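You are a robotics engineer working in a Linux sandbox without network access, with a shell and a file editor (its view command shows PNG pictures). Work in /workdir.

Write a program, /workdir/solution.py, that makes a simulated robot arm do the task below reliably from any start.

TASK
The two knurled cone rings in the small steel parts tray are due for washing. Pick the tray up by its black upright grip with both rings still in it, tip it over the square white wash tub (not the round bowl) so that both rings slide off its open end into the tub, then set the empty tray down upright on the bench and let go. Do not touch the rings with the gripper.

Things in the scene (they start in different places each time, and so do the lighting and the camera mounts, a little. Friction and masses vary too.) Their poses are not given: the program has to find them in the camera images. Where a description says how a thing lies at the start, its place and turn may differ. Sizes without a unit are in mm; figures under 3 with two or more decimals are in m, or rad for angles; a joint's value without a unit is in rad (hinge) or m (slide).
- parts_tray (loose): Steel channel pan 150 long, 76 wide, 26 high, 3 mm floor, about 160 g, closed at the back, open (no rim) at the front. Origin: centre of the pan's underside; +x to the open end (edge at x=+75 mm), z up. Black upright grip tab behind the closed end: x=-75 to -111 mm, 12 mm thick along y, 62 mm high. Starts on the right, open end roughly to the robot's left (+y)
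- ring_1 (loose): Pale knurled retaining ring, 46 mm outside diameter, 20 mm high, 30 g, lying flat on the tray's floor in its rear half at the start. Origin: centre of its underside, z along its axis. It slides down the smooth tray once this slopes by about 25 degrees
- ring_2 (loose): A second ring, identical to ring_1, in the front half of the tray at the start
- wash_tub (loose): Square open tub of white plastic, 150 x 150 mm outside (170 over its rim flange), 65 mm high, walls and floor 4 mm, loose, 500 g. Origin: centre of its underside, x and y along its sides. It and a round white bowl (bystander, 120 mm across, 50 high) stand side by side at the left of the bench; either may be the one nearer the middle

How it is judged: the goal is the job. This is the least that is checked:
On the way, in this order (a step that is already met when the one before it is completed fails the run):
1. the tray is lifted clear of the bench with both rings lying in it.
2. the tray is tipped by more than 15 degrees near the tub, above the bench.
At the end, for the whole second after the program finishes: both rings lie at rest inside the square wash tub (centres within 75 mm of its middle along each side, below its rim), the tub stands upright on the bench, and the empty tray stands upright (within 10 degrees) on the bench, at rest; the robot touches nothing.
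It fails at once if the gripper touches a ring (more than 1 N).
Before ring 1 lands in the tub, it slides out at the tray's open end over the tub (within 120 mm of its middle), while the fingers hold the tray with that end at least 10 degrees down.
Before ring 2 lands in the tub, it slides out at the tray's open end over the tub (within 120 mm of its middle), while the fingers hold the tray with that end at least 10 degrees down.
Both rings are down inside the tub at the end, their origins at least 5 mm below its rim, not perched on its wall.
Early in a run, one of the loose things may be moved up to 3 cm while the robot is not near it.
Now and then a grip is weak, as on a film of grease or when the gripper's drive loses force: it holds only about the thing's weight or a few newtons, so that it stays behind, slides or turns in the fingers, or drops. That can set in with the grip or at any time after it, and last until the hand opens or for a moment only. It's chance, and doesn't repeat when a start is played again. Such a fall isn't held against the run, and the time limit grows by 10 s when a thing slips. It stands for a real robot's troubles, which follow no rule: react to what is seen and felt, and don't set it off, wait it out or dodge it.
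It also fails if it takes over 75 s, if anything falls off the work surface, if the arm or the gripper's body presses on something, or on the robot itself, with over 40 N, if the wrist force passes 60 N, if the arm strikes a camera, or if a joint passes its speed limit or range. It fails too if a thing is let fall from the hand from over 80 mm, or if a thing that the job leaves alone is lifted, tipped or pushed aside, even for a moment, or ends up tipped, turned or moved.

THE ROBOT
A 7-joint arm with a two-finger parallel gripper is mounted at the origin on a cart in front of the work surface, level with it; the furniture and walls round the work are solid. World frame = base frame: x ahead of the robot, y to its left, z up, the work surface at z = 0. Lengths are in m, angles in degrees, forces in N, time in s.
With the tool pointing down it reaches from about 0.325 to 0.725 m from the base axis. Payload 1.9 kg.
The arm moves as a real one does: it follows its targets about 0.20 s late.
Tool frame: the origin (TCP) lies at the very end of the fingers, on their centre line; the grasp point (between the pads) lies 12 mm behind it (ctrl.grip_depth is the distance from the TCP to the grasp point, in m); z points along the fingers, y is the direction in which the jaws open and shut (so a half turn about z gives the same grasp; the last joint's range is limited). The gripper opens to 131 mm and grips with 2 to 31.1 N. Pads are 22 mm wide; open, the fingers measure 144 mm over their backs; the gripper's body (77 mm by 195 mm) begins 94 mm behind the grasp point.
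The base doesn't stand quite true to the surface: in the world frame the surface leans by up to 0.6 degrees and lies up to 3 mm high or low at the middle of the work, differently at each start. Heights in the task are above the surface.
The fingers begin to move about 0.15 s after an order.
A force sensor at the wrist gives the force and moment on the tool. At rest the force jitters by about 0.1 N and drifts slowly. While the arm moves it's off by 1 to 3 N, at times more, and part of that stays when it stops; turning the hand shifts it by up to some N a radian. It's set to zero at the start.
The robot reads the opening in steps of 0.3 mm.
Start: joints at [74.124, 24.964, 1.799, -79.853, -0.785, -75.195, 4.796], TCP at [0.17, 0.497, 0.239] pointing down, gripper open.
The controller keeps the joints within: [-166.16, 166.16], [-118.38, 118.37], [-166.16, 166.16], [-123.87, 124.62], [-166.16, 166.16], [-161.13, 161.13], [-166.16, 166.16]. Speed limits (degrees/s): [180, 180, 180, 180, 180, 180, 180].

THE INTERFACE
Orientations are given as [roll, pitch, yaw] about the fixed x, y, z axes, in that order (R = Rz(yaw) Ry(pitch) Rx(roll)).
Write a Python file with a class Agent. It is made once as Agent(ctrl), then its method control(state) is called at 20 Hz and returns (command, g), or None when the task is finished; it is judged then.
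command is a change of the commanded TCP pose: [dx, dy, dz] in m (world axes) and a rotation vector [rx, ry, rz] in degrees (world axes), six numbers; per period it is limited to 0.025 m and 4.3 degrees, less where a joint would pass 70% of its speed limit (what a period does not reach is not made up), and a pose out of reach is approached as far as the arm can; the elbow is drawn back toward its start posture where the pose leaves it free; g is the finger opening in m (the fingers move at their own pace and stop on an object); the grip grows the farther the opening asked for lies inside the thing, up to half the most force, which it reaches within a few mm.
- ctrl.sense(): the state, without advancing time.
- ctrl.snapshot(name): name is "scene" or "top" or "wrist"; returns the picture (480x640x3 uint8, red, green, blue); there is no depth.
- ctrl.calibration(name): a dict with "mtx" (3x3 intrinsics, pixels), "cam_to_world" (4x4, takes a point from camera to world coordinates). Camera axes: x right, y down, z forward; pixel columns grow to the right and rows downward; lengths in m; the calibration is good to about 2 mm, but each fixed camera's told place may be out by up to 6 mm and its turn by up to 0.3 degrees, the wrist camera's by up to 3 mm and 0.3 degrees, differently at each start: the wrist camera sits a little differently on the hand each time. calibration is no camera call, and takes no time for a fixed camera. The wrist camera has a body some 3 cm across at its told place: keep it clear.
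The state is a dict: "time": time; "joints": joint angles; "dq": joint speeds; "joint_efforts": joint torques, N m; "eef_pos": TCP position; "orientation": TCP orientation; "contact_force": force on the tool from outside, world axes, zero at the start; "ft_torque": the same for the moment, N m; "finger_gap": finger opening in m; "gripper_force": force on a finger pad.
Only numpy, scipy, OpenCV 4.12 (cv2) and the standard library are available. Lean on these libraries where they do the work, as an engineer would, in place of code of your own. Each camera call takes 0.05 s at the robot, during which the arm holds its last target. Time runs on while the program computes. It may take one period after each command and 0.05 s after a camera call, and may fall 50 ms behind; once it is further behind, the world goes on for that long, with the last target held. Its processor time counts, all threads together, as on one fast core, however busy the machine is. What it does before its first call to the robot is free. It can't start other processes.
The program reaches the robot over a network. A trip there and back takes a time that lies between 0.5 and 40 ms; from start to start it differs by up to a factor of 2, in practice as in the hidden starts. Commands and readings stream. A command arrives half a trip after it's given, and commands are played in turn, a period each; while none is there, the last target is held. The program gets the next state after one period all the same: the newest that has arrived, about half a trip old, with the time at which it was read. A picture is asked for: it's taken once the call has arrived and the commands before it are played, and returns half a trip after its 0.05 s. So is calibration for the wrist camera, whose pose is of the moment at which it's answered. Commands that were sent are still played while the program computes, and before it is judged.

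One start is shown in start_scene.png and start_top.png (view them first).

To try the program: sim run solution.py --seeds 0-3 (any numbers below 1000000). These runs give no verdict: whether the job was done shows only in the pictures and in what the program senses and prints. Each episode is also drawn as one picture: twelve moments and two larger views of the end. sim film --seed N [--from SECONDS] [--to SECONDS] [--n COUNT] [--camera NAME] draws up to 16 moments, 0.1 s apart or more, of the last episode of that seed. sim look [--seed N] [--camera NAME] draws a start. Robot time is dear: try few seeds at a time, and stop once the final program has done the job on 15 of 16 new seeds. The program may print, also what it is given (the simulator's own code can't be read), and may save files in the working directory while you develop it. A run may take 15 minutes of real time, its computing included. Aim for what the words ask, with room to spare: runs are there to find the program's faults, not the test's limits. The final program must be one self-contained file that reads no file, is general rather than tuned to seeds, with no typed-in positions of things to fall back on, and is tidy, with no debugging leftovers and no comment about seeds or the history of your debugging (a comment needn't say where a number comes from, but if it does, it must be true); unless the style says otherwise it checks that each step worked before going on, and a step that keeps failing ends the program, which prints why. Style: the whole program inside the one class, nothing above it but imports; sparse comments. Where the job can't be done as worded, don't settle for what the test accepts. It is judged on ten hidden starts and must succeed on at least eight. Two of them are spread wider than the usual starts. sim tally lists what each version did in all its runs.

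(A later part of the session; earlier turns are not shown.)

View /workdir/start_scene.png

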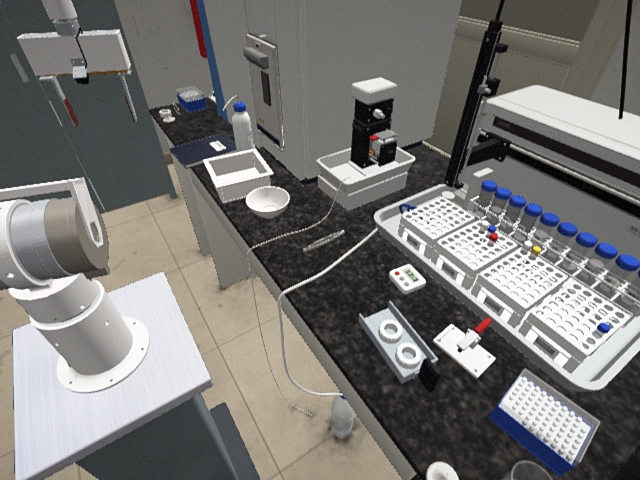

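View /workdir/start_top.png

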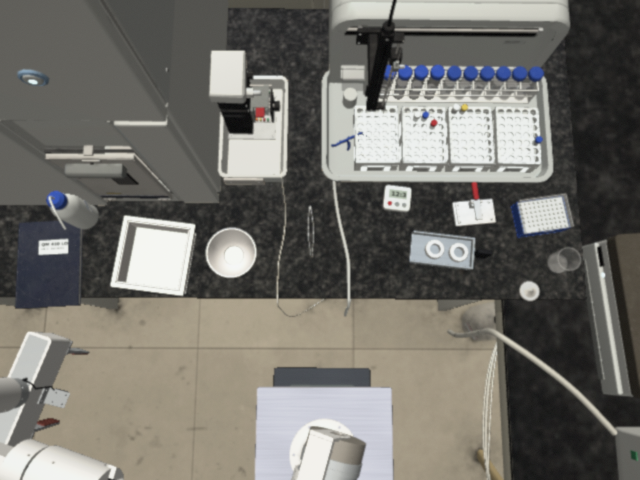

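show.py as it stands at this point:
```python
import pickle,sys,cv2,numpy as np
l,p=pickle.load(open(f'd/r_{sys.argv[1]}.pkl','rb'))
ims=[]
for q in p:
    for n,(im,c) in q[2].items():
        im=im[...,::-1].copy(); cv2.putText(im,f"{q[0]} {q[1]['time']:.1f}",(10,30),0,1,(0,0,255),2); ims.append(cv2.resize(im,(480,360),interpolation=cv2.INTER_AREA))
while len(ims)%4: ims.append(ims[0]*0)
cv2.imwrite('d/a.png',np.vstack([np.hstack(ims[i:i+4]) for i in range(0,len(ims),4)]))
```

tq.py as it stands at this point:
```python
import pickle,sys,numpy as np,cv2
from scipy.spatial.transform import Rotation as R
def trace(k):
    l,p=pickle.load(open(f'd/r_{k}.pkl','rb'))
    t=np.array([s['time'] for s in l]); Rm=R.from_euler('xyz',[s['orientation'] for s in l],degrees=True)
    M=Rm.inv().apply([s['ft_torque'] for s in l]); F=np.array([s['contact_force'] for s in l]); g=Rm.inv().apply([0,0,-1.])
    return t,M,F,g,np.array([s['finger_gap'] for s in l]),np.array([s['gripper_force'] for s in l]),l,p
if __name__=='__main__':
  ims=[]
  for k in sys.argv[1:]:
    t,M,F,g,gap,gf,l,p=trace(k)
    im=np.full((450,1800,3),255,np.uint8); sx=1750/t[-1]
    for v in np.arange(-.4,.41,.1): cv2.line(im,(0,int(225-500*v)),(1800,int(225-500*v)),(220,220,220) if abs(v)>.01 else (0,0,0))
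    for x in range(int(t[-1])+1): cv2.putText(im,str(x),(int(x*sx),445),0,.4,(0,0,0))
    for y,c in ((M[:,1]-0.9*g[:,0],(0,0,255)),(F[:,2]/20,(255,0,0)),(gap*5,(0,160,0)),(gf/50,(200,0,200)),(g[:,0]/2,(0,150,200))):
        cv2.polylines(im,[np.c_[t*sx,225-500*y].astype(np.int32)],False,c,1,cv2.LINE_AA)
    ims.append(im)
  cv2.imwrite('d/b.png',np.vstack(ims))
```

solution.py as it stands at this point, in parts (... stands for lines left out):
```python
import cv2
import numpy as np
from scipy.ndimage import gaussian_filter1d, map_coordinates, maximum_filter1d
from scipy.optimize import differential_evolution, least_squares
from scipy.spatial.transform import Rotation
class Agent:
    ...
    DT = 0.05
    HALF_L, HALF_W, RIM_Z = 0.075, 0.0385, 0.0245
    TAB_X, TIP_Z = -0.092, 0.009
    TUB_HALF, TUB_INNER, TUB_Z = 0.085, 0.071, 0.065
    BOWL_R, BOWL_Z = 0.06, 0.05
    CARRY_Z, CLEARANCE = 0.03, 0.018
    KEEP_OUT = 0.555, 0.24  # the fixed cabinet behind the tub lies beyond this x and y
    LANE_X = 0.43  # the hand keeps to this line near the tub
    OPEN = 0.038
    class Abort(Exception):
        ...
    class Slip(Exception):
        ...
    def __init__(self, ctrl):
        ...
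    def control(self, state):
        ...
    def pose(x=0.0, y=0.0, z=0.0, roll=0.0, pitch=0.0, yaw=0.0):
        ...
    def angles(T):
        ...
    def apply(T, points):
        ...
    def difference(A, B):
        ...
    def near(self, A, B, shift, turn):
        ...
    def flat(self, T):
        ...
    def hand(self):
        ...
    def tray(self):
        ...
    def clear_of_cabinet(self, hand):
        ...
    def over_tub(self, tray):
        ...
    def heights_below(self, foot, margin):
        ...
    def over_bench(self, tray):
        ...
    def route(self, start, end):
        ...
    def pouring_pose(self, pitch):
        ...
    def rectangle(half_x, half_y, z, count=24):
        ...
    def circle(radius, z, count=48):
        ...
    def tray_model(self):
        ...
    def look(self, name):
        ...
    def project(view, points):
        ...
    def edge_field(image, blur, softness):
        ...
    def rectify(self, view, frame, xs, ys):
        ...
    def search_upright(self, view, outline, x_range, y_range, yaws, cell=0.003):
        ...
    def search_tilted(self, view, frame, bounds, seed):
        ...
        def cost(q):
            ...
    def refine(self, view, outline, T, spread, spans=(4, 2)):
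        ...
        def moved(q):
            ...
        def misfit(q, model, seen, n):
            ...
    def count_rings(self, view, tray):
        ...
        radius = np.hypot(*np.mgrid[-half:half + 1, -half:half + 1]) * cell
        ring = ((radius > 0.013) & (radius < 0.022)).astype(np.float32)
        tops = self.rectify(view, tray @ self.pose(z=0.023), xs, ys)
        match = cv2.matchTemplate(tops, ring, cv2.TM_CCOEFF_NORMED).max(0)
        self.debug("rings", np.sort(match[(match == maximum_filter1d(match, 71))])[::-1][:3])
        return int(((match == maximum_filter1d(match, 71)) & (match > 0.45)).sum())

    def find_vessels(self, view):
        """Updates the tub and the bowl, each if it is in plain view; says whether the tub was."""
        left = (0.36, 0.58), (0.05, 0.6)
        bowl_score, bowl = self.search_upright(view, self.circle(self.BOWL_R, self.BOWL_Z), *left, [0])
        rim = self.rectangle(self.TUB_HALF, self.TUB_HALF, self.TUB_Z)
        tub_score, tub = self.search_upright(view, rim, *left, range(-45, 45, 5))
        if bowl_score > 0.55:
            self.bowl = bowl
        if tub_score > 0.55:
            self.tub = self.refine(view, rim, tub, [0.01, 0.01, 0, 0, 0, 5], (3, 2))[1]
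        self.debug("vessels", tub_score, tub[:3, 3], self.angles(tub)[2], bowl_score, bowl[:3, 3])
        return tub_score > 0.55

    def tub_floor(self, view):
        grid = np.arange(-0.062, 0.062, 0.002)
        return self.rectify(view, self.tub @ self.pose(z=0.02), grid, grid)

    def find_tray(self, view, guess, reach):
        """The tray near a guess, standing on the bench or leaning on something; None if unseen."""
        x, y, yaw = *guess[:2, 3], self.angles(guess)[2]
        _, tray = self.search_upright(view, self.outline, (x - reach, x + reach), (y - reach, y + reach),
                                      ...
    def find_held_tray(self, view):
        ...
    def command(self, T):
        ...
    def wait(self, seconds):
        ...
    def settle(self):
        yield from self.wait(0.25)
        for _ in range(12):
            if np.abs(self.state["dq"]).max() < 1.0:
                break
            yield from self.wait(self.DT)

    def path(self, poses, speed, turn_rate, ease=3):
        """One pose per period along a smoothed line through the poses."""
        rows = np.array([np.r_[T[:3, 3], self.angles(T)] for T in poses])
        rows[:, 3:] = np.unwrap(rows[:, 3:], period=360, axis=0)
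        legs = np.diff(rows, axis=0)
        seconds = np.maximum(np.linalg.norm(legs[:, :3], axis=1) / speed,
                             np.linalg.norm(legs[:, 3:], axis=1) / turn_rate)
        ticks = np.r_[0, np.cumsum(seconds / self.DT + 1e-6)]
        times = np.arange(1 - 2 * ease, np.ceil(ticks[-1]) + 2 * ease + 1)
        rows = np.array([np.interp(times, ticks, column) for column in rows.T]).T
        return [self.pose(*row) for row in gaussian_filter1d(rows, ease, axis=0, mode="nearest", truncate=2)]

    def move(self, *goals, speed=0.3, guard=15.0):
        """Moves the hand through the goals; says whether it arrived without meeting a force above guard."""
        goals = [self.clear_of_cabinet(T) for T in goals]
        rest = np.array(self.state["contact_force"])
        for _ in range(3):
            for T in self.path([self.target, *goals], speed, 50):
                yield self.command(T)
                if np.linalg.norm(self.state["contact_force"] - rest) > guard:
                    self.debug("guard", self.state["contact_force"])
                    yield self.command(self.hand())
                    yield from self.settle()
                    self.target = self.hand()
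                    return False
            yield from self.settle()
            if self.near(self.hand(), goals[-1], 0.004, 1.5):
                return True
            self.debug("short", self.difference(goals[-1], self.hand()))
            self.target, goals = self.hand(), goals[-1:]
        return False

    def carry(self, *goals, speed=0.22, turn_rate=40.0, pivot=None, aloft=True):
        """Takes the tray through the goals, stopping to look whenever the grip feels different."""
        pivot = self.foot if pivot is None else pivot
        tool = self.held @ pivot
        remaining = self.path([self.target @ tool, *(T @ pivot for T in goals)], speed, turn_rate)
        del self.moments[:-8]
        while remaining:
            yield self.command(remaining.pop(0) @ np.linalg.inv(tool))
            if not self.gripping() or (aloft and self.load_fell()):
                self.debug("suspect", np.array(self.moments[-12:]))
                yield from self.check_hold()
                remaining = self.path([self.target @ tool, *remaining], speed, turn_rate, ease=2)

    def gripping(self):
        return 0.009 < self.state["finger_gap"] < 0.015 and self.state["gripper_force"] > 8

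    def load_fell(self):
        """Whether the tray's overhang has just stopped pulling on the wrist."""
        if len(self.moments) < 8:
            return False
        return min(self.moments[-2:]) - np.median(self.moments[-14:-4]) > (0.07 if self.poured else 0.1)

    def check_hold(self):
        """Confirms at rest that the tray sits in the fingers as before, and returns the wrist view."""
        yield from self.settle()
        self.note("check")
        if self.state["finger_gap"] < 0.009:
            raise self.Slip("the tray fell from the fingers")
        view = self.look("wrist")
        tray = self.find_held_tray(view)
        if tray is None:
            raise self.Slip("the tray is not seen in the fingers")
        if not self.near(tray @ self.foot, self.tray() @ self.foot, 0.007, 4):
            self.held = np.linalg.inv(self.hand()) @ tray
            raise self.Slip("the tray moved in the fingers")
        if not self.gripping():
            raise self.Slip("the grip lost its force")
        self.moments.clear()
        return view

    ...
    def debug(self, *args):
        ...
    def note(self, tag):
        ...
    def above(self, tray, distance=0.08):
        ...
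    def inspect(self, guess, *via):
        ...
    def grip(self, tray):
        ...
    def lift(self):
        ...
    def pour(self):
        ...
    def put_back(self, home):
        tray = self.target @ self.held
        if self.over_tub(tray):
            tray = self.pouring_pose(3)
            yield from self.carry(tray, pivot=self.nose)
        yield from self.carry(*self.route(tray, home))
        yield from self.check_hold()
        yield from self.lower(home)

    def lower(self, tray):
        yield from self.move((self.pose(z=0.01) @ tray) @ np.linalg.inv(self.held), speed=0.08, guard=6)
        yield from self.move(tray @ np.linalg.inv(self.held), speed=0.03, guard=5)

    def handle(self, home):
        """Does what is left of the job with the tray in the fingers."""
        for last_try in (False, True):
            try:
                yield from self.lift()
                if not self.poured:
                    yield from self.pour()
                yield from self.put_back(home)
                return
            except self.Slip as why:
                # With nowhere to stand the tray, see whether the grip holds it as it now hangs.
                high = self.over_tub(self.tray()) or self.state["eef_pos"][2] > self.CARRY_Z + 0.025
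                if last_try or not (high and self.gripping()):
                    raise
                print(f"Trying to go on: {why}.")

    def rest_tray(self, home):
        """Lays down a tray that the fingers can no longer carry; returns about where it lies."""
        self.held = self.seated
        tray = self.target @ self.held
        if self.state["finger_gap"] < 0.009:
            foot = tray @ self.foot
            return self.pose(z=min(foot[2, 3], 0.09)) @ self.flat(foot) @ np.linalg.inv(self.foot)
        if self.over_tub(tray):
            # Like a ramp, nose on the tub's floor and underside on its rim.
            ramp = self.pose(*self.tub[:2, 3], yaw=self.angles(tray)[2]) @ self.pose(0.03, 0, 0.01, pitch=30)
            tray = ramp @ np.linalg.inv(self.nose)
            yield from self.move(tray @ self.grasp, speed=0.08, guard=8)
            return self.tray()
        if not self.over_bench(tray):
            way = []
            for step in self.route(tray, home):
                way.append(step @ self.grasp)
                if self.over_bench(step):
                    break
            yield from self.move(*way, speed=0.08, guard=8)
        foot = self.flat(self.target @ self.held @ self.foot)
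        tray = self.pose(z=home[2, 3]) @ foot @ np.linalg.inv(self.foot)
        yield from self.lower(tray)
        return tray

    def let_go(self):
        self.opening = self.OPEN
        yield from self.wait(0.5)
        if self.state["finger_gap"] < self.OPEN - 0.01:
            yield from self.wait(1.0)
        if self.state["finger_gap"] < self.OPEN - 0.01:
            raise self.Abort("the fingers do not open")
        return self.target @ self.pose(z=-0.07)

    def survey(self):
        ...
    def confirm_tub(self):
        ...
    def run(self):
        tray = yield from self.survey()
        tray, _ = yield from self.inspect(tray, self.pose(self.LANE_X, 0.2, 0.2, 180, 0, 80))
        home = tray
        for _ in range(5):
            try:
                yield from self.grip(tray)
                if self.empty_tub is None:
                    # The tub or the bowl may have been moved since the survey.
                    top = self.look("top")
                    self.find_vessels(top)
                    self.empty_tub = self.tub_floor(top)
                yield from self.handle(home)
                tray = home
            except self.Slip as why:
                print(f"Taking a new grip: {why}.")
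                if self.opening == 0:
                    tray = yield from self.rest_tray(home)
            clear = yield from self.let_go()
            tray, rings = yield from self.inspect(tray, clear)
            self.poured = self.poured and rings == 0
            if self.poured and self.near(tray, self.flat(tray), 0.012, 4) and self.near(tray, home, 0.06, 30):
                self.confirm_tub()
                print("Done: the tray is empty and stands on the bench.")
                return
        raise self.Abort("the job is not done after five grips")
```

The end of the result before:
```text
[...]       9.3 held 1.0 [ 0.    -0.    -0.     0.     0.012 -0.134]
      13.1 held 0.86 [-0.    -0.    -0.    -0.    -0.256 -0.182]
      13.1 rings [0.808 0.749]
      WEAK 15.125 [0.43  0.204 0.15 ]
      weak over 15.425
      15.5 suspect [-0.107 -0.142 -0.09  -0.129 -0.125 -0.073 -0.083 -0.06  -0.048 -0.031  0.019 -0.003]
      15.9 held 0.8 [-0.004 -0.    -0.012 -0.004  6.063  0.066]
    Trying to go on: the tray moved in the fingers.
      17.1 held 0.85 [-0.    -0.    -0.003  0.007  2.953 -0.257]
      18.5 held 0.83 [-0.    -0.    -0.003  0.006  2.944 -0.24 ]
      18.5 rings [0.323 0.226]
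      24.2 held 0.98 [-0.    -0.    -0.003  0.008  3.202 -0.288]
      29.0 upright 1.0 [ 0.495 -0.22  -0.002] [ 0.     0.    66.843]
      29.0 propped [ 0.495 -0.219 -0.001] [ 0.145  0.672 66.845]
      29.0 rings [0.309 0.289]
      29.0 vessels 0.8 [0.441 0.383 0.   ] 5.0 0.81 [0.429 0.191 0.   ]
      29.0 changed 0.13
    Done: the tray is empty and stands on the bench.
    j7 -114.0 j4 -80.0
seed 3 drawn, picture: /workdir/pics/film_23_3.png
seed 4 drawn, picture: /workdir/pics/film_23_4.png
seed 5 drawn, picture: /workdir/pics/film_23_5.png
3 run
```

```bash
cd /workdir; python3 show.py 260478; cp d/a.png d/c.png; python3 show.py 239000; python3 tq.py 239000 260478 226353
```

View /workdir/d/a.png

View /workdir/d/b.png

View /workdir/d/c.png

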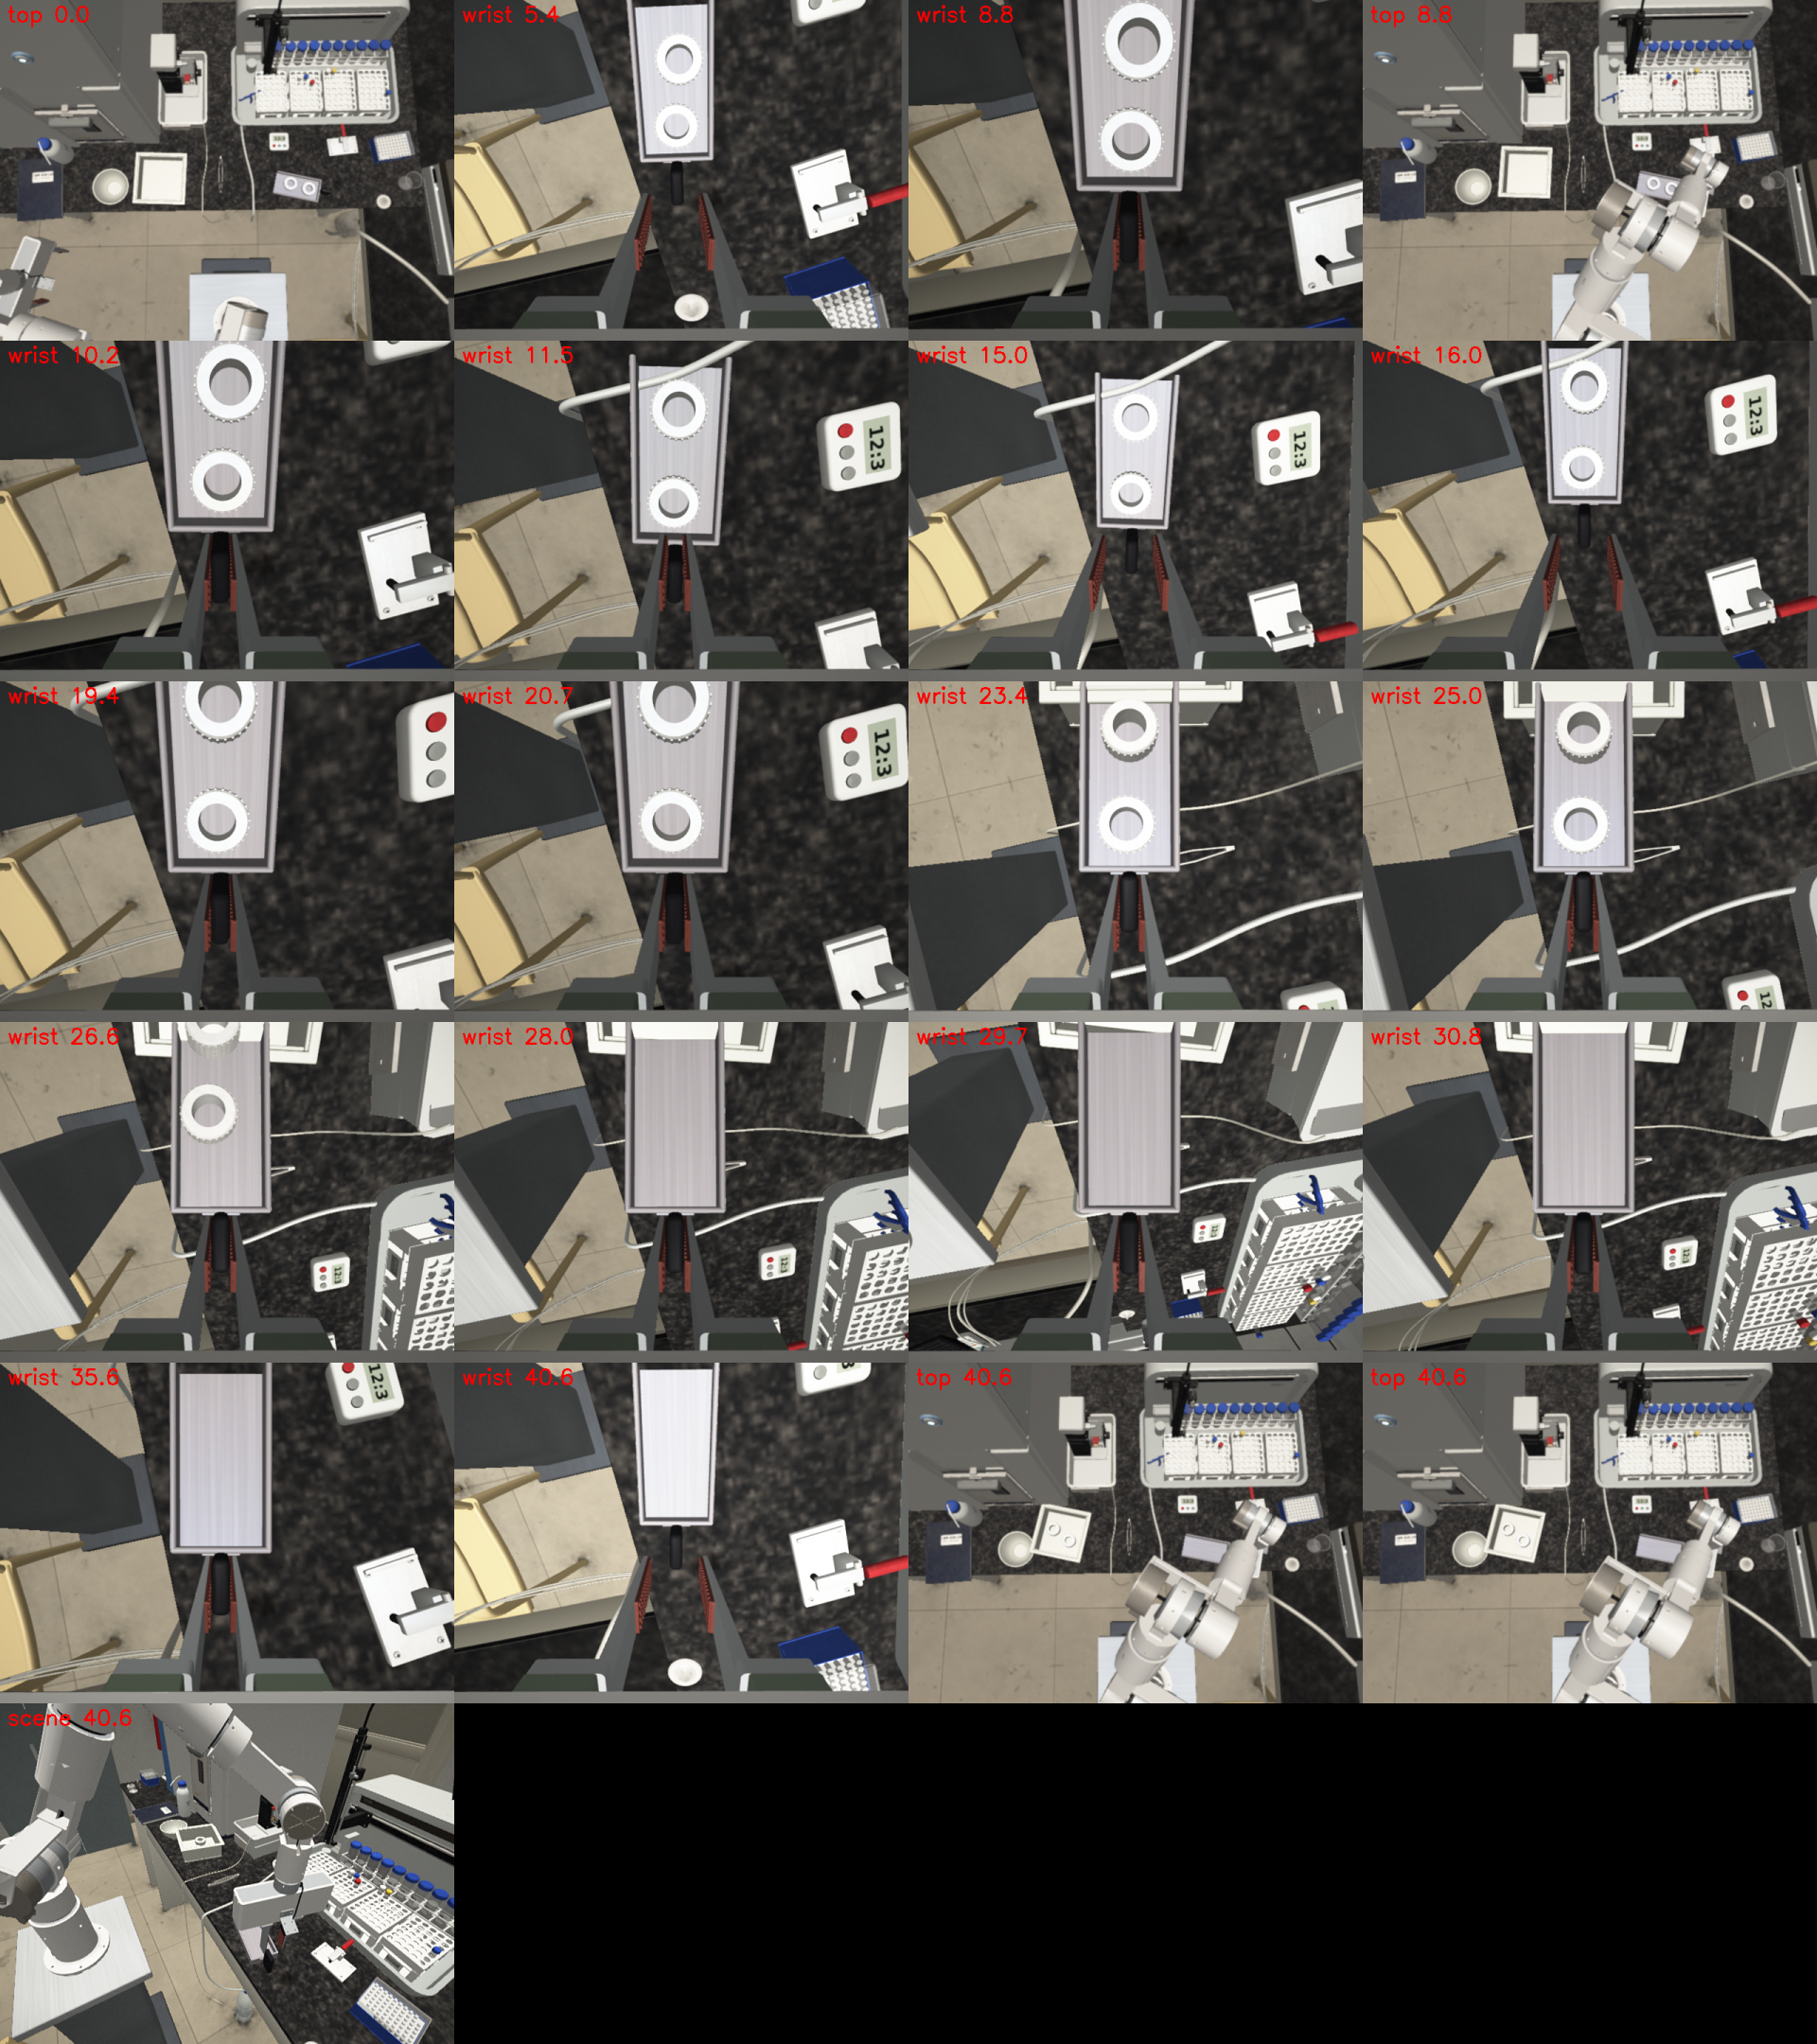

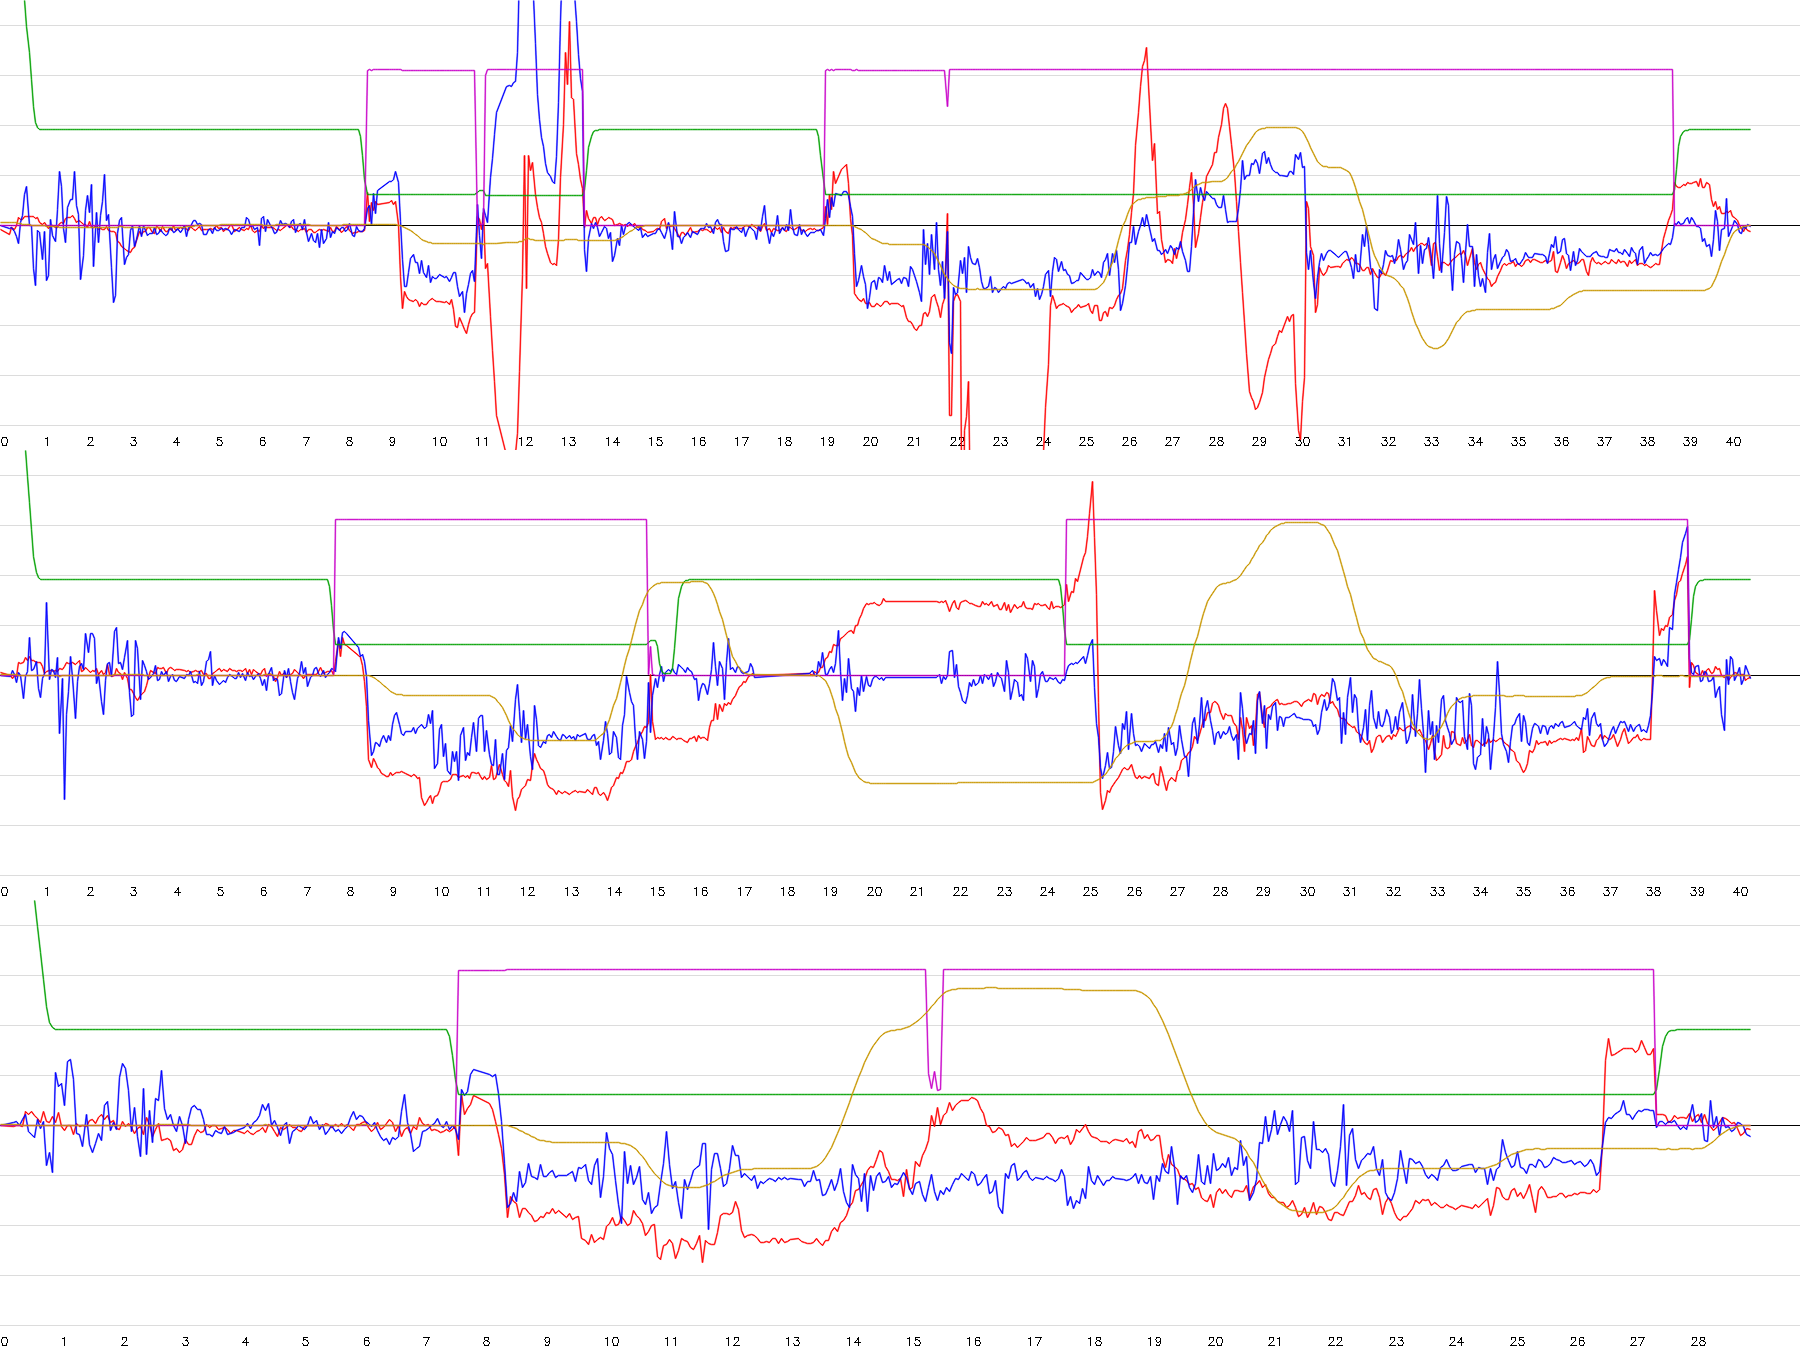

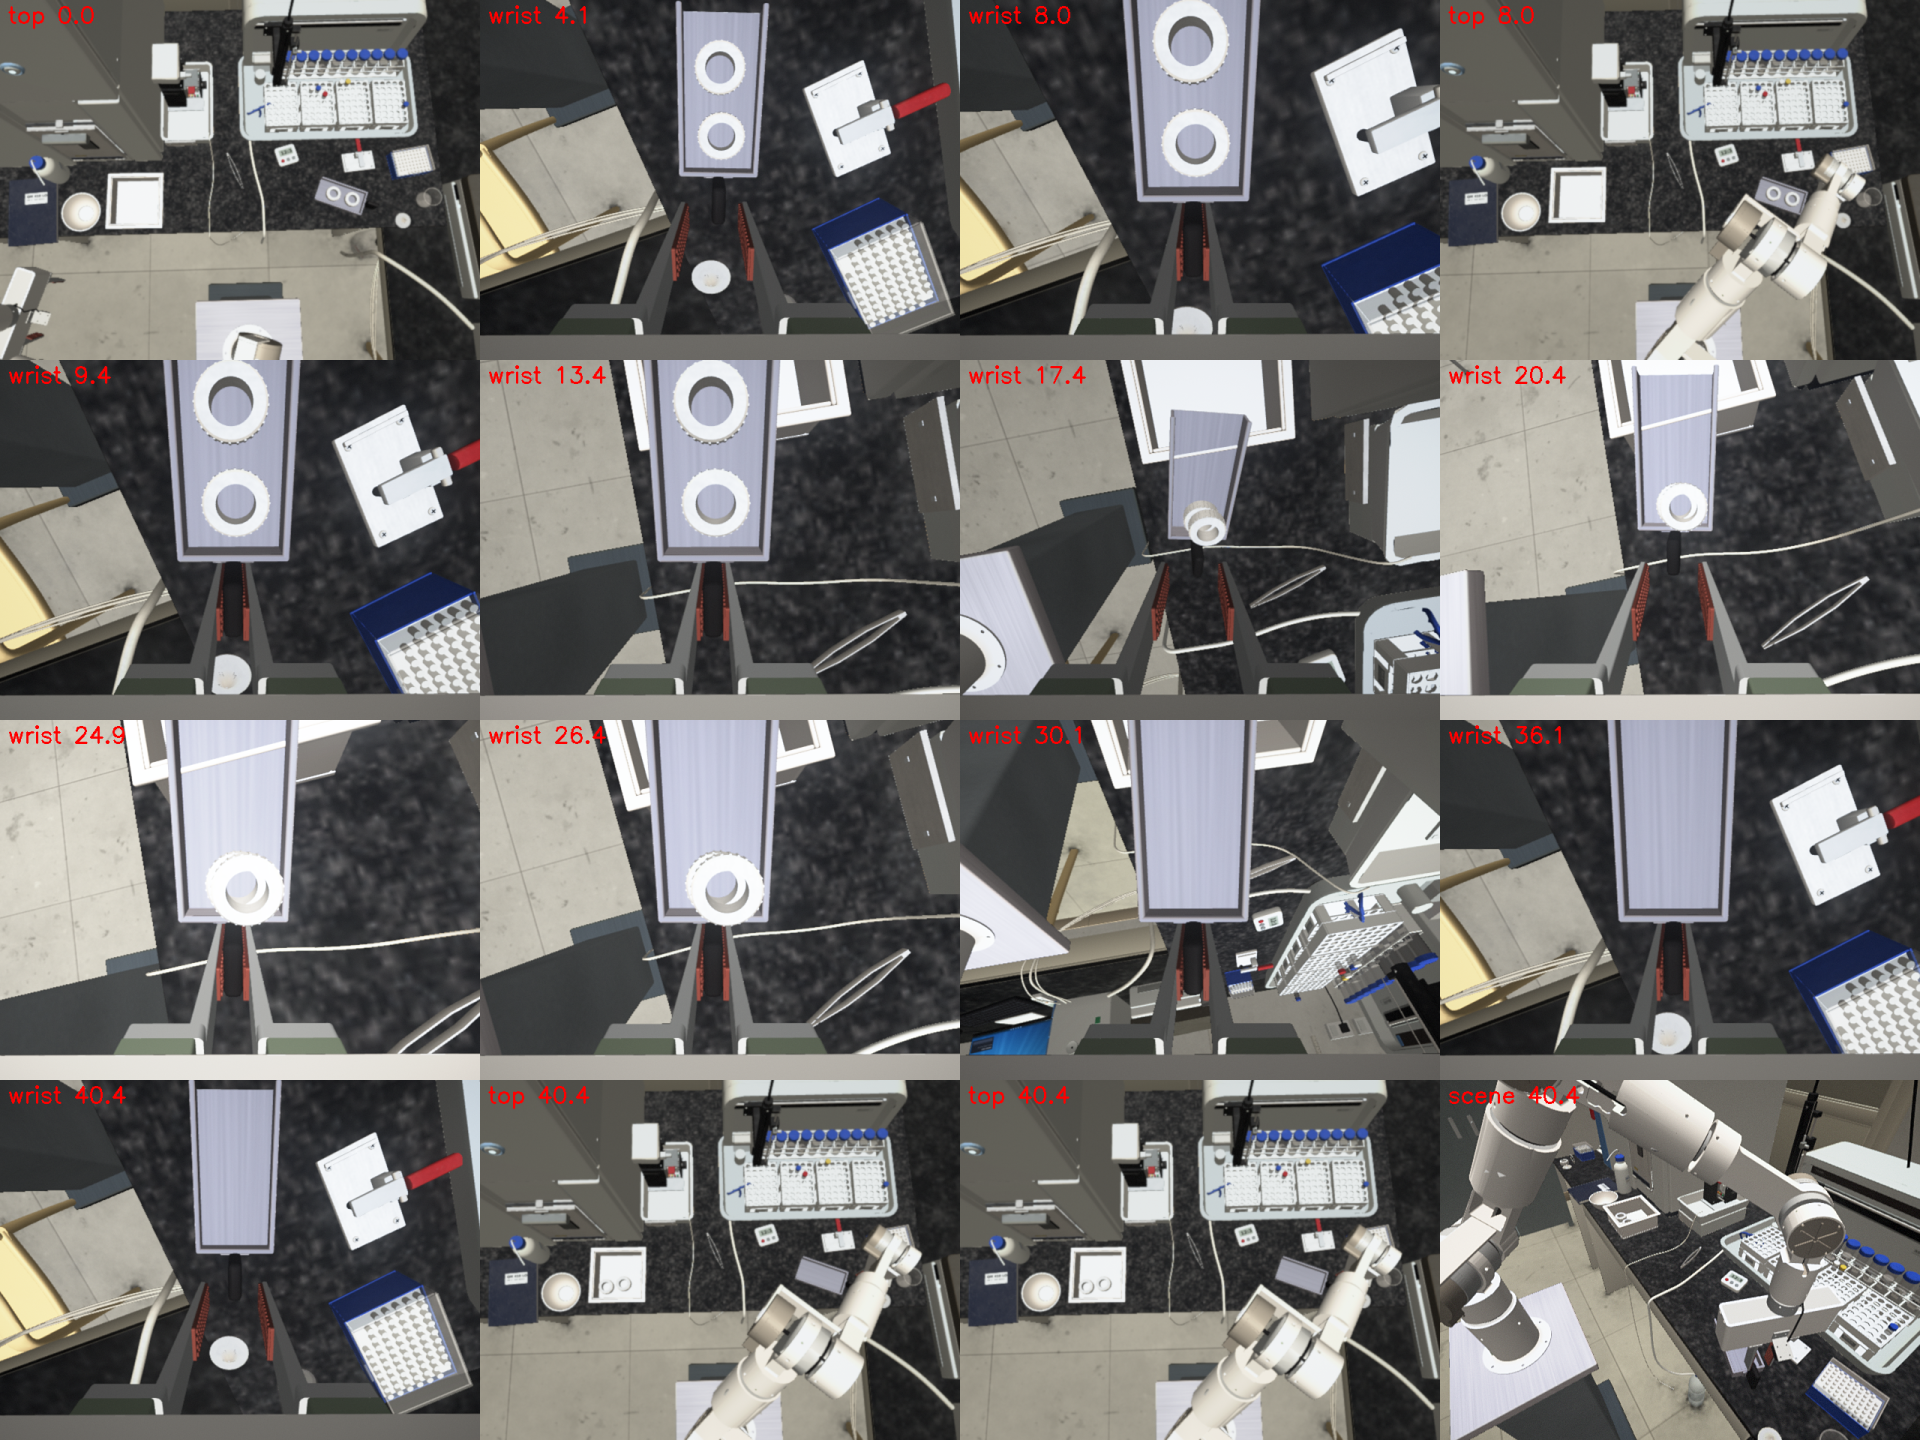

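```bash
cd /workdir; python3 - <<'E'
s=open('solution.py').read()
def rep(a,b):
    global s
    assert s.count(a)==1,a
    s=s.replace(a,b)
a=s.index("    def find_vessels"); b=s.index("    def tub_floor")
s=s[:a]+'''    def find_vessels(self, view):
        """Updates the tub and the bowl, each if it is in plain view; says whether the tub was."""
        def window(last):
            return ((0.36, 0.58), (0.05, 0.6)) if last is None else last[:2, 3:] + [-0.06, 0.06]

        bowl_score, bowl = self.search_upright(view, self.circle(self.BOWL_R, self.BOWL_Z), *window(self.bowl), [0])
        rim = self.rectangle(self.TUB_HALF, self.TUB_HALF, self.TUB_Z)
        tub_score, tub = self.search_upright(view, rim, *window(self.tub), range(-45, 45, 5))
        if bowl_score > 0.55:
            self.bowl = bowl
        if tub_score > 0.5:
            self.tub = self.refine(view, rim, tub, [0.01, 0.01, 0, 0, 0, 5], (3, 2))[1]
        self.debug("vessels", tub_score, tub[:3, 3], self.angles(tub)[2], bowl_score, bowl[:3, 3])
        return tub_score > 0.5

'''+s[b:]
rep("""    def path(self""",'''    def halt(self):
        """Draws the target back to where the lagging hand is now."""
        here = self.hand()
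        for T in self.path([self.target, here], 0.4, 60, ease=0.1):
            yield self.command(T)

    def path(self''')
rep("""        times = np.arange(1 - 2 * ease, np.ceil(ticks[-1]) + 2 * ease + 1)
""","""        pad = round(2 * ease)
        times = np.arange(1 - pad, np.ceil(ticks[-1]) + pad + 1)
""")
rep("""                    yield self.command(self.hand())
                    yield from self.settle()
                    self.target = self.hand()
""","""                    yield from self.halt()
                    yield from self.settle()
""")
rep("speed=0.22, turn_rate=40.0","speed=0.2, turn_rate=40.0")
rep("""            if not self.gripping() or (aloft and self.load_fell()):
                self.debug("suspect", np.array(self.moments[-12:]))
""","""            if not self.gripping() or (aloft and self.load_changed()):
                self.debug("suspect", np.array(self.moments[-12:]), self.state["gripper_force"])
                remaining = [self.target @ tool, *remaining]
                yield from self.halt()
""")
rep("""self.state["gripper_force"] > 8""","""self.state["gripper_force"] > 13""")
a=s.index("    def load_fell"); b=s.index("    def check_hold")
s=s[:a]+'''    def load_changed(self):
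        """Whether the moment of the overhanging tray has just jumped or fallen away."""
        if len(self.moments) < 8:
            return False
        change = np.array(self.moments[-2:]) - np.median(self.moments[-14:-4])
        return abs(change[-1]) > 0.15 or change.min() > (0.07 if self.poured else 0.1)

'''+s[b:]
rep("""        if not self.near(tray @ self.foot, self.tray() @ self.foot, 0.007, 4):
            self.held = np.linalg.inv(self.hand()) @ tray
""","""        expected, self.held = self.tray(), np.linalg.inv(self.hand()) @ tray
        if not self.near(tray @ self.foot, expected @ self.foot, 0.007, 4):
""")
rep("""        yield from self.lower(home)

    def lower(self, tray):
        yield from self.move((self.pose(z=0.01) @ tray) @ np.linalg.inv(self.held), speed=0.08, guard=6)
        yield from self.move(tray @ np.linalg.inv(self.held), speed=0.03, guard=5)
""","""        yield from self.lower(home @ np.linalg.inv(self.held))

    def lower(self, hand):
        if self.target[2, 3] > hand[2, 3] + 0.012:
            if not (yield from self.move(self.pose(z=0.01) @ hand, speed=0.06, guard=6)):
                return
        yield from self.move(hand, speed=0.03, guard=5)
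""")
rep("""                print(f"Trying to go on: {why}.")
""","""                print(f"Trying to go on: {why}.")
                self.find_vessels(self.look("top"))
""")
a=s.index("    def rest_tray"); b=s.index("    def let_go")
s=s[:a]+'''    def rest_tray(self, home):
        """Lays down a tray that the fingers can no longer carry; returns about where it lies."""
        if self.state["finger_gap"] < 0.009:
            tray = self.tray() @ self.foot
            return self.pose(z=min(tray[2, 3], 0.09)) @ self.flat(tray) @ np.linalg.inv(self.foot)
        if self.over_tub(self.tray()):
            # Like a ramp: nose on the tub's floor, underside on its rim.
            nose = self.pose(*self.tub[:2, 3], yaw=self.angles(self.tray())[2]) @ self.pose(0.03, 0, 0.01, pitch=30)
            yield from self.move(nose @ np.linalg.inv(self.nose) @ self.grasp, speed=0.08, guard=8)
            return self.hand() @ self.seated
        if not self.over_bench(self.tray()):
            way = self.route(self.tray(), home)
            count = next((i + 1 for i, tray in enumerate(way) if self.over_bench(tray)), len(way))
            yield from self.move(*(tray @ self.grasp for tray in way[:count]), speed=0.08, guard=8)
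        drop = max((self.tray() @ self.foot)[2, 3] - home[2, 3], 0)
        yield from self.lower(self.pose(z=-drop) @ self.target)
        return self.pose(z=home[2, 3]) @ self.flat(self.tray() @ self.foot) @ np.linalg.inv(self.foot)

'''+s[b:]
rep("""                if self.empty_tub is None:
                    # The tub or the bowl may have been moved since the survey.
                    top = self.look("top")
                    self.find_vessels(top)
""","""                # The tub or the bowl may have been moved since the last look.
                top = self.look("top")
                self.find_vessels(top)
                if self.empty_tub is None:
""")
open('solution.py','w').write(s)
E
python3 - <<'E'
import pickle,numpy as np
np.set_printoptions(precision=4,suppress=True,linewidth=200)
l,p=pickle.load(open('/workdir/d/r_239000.pkl','rb'))
for s in l[::3]:
    if 2.8<s['time']<9 : print(round(s['time'],2),s['eef_pos'],s['orientation'],np.abs(s['dq']).max().round(1))
for s in l:
    if 21.3<s['time']<22.4 : print(round(s['time'],2),s['eef_pos'],s['contact_force'],s['ft_torque'],s['gripper_force'],s['finger_gap'])
E
```

```text
2.88 [ 0.415  -0.2538  0.1042] [179.916   -0.4635  75.2156] 35.2
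3.02 [ 0.4124 -0.2833  0.0971] [179.9679  -0.4848  74.8808] 18.2
3.17 [ 0.412  -0.2947  0.0946] [179.9479  -0.5408  74.8855] 6.4
3.33 [ 0.4127 -0.2972  0.0943] [179.886   -0.5618  75.0342] 3.3
3.48 [ 0.4128 -0.298   0.0938] [179.9375  -0.5738  75.0482] 3.0
3.62 [ 0.4128 -0.2985  0.094 ] [179.9067  -0.5549  75.0189] 2.8
3.77 [ 0.4126 -0.2987  0.0941] [179.9004  -0.552   74.9925] 2.6
3.92 [ 0.4125 -0.2988  0.0941] [179.8971  -0.5497  74.9773] 2.6
4.08 [ 0.4124 -0.2988  0.094 ] [179.8937  -0.544   74.9703] 2.3
4.22 [ 0.4123 -0.2989  0.0937] [179.8971  -0.4962  74.9668] 2.0
4.38 [ 0.412  -0.2989  0.0924] [179.9242  -0.3628  74.973 ] 2.3
4.53 [ 0.4117 -0.2989  0.0909] [179.9393  -0.1801  74.9881] 2.2
4.67 [ 0.4114 -0.2989  0.0897] [179.9691  -0.0573  74.9961] 1.7
4.83 [ 0.4111 -0.2988  0.0889] [-179.979    -0.0202   74.9928] 1.8
4.97 [ 0.4111 -0.2989  0.0888] [-179.9855   -0.0038   74.9897] 1.7
5.12 [ 0.4111 -0.2989  0.0889] [-179.9965    0.0007   74.9897] 1.7
5.28 [ 0.4111 -0.2989  0.089 ] [-179.9999    0.0012   74.991 ] 1.5
5.42 [ 0.4111 -0.2989  0.089 ] [179.999    0.002   74.9915] 1.5
5.66 [ 0.4112 -0.2989  0.0889] [179.9922   0.0049  75.0043] 1.0
5.81 [ 0.4115 -0.2989  0.0881] [179.9393   0.0183  75.1621] 2.2
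5.96 [ 0.412  -0.2988  0.0844] [179.918    0.0262  75.7189] 4.6
6.11 [ 0.4122 -0.2983  0.0785] [179.9981  -0.0024  76.4643] 4.4
6.26 [ 0.4125 -0.298   0.0746] [-179.9798   -0.008    76.9824] 2.2
6.41 [ 0.4128 -0.2981  0.0734] [179.9987   0.0027  77.183 ] 1.0
6.56 [ 0.4128 -0.298   0.073 ] [179.9975   0.0039  77.2627] 0.8
6.71 [ 0.4129 -0.298   0.0726] [179.9958   0.0037  77.265 ] 0.9
6.86 [ 0.413  -0.2982  0.0711] [179.9528   0.0204  77.2615] 3.1
7.01 [ 0.413  -0.2981  0.0656] [179.9665   0.0143  77.2605] 6.5
7.16 [ 0.4129 -0.298   0.0564] [179.9975   0.0021  77.2592] 9.3
7.31 [ 0.4129 -0.298   0.0451] [-179.9821   -0.0058   77.2593] 10.2
7.46 [ 0.4129 -0.298   0.0334] [-179.9798   -0.0063   77.2589] 10.2
7.61 [ 0.4128 -0.298   0.0224] [-179.9704   -0.0103   77.2585] 8.4
7.76 [ 0.4127 -0.2979  0.0141] [-179.9661   -0.013    77.2577] 5.4
7.91 [ 0.4128 -0.298   0.0099] [-179.9886   -0.0032   77.2569] 2.4
8.06 [ 0.4129 -0.2981  0.0085] [179.9844   0.0078  77.2557] 0.7
8.21 [ 0.413  -0.2981  0.0082] [179.9781   0.0095  77.2568] 0.3
8.36 [ 0.4129 -0.2981  0.008 ] [179.985    0.0067  77.2557] 0.3
8.51 [ 0.4131 -0.2982  0.0081] [179.9603   0.0097  77.2407] 0.9
8.66 [ 0.4131 -0.2982  0.0081] [179.9639   0.0182  77.266 ] 0.3
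21.35 [ 0.4153 -0.1874  0.0381] [-0.3233  0.4929 -3.0573] [-0.2675  0.0491 -0.0041] 15.499578416347504 0.012039999999999999
21.4 [ 0.416  -0.1788  0.0381] [-1.1185  1.2325 -0.1667] [-0.2448  0.0427 -0.0009] 15.499420166015625 0.012039999999999999
21.45 [ 0.4166 -0.1696  0.0382] [-0.7454  1.3873 -1.5939] [-0.2439  0.0487 -0.0046] 15.499462187290192 0.012039999999999999
21.5 [ 0.4171 -0.1601  0.0383] [ 0.5007  1.342  -0.7293] [-0.2537  0.0563 -0.0071] 15.499600768089294 0.012039999999999999
21.55 [ 0.4179 -0.1498  0.0384] [-2.1754  1.1604 -1.9755] [-0.2505  0.055  -0.0027] 15.499452352523804 0.012039999999999999
21.6 [ 0.4187 -0.1391  0.0383] [-1.231   0.2808 -0.3744] [-0.232   0.049  -0.0019] 15.49941748380661 0.012039999999999999
21.65 [ 0.4193 -0.1286  0.0383] [ 0.0365  0.3162 -1.7777] [-0.2384  0.0474 -0.0018] 15.4995596408844 0.012039999999999999
21.7 [ 0.4197 -0.1184  0.0383] [0.4535 0.6888 0.0989] [-0.265   0.0544 -0.0119] 15.49963653087616 0.012039999999999999
21.75 [ 0.4201 -0.1084  0.0385] [-0.8471  0.3721 -1.7968] [-0.2886  0.0716  0.0012] 15.499531030654907 0.012039999999999999
21.8 [ 0.4205 -0.0984  0.0389] [ 0.0037 -1.9131 -2.4193] [-0.3235  0.079  -0.0001] 15.499544441699982 0.012039999999999999
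21.85 [ 0.4211 -0.0881  0.0397] [ 1.7249 -0.2969 -1.4452] [-0.3119  0.0798 -0.0043] 15.499630272388458 0.012039999999999999
21.9 [ 0.4216 -0.0781  0.0408] [ 0.666   1.4506 -2.9434] [-0.3159  0.0794 -0.003 ] 15.499612390995026 0.012039999999999999
21.95 [ 0.4223 -0.0685  0.0424] [-1.1626 -0.1564 -0.2458] [-0.154   0.0771  0.009 ] 11.803058534860611 0.012039999999999999
22.0 [ 0.4233 -0.0588  0.0444] [ 0.6922  0.5663 -4.6803] [-0.5803  0.0826 -0.0235] 15.549624860286713 0.012039999999999999
22.05 [ 0.4235 -0.0486  0.0463] [ 1.2943  0.5554 -5.1342] [-0.5808  0.1131 -0.0016] 15.549138486385345 0.012039999999999999
22.1 [ 0.424  -0.038   0.0488] [ 0.0855 -0.2974 -2.493 ] [-0.3591  0.0895  0.0017] 15.549712479114532 0.012039999999999999
22.15 [ 0.4252 -0.0272  0.0518] [ 0.1023 -1.0795 -2.7771] [-0.3566  0.0703 -0.0108] 15.55030882358551 0.012039999999999999
22.2 [ 0.426  -0.0169  0.0547] [ 0.165   0.436  -2.7192] [-0.3575  0.0759 -0.0052] 15.55002897977829 0.012039999999999999
22.25 [ 0.4265 -0.0069  0.0574] [-1.4318  0.7288 -1.4258] [-0.3726  0.0818  0.001 ] 15.54996907711029 0.012039999999999999
22.3 [0.4272 0.002  0.06  ] [-1.8773 -2.9702 -1.946 ] [-1.0668  0.1344  0.0784] 15.54614782333374 0.012039999999999999
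22.35 [0.4272 0.0104 0.0625] [-2.3587  0.8279 -1.3198] [-0.6209  0.1533  0.0211] 15.547752678394318 0.012039999999999999
```

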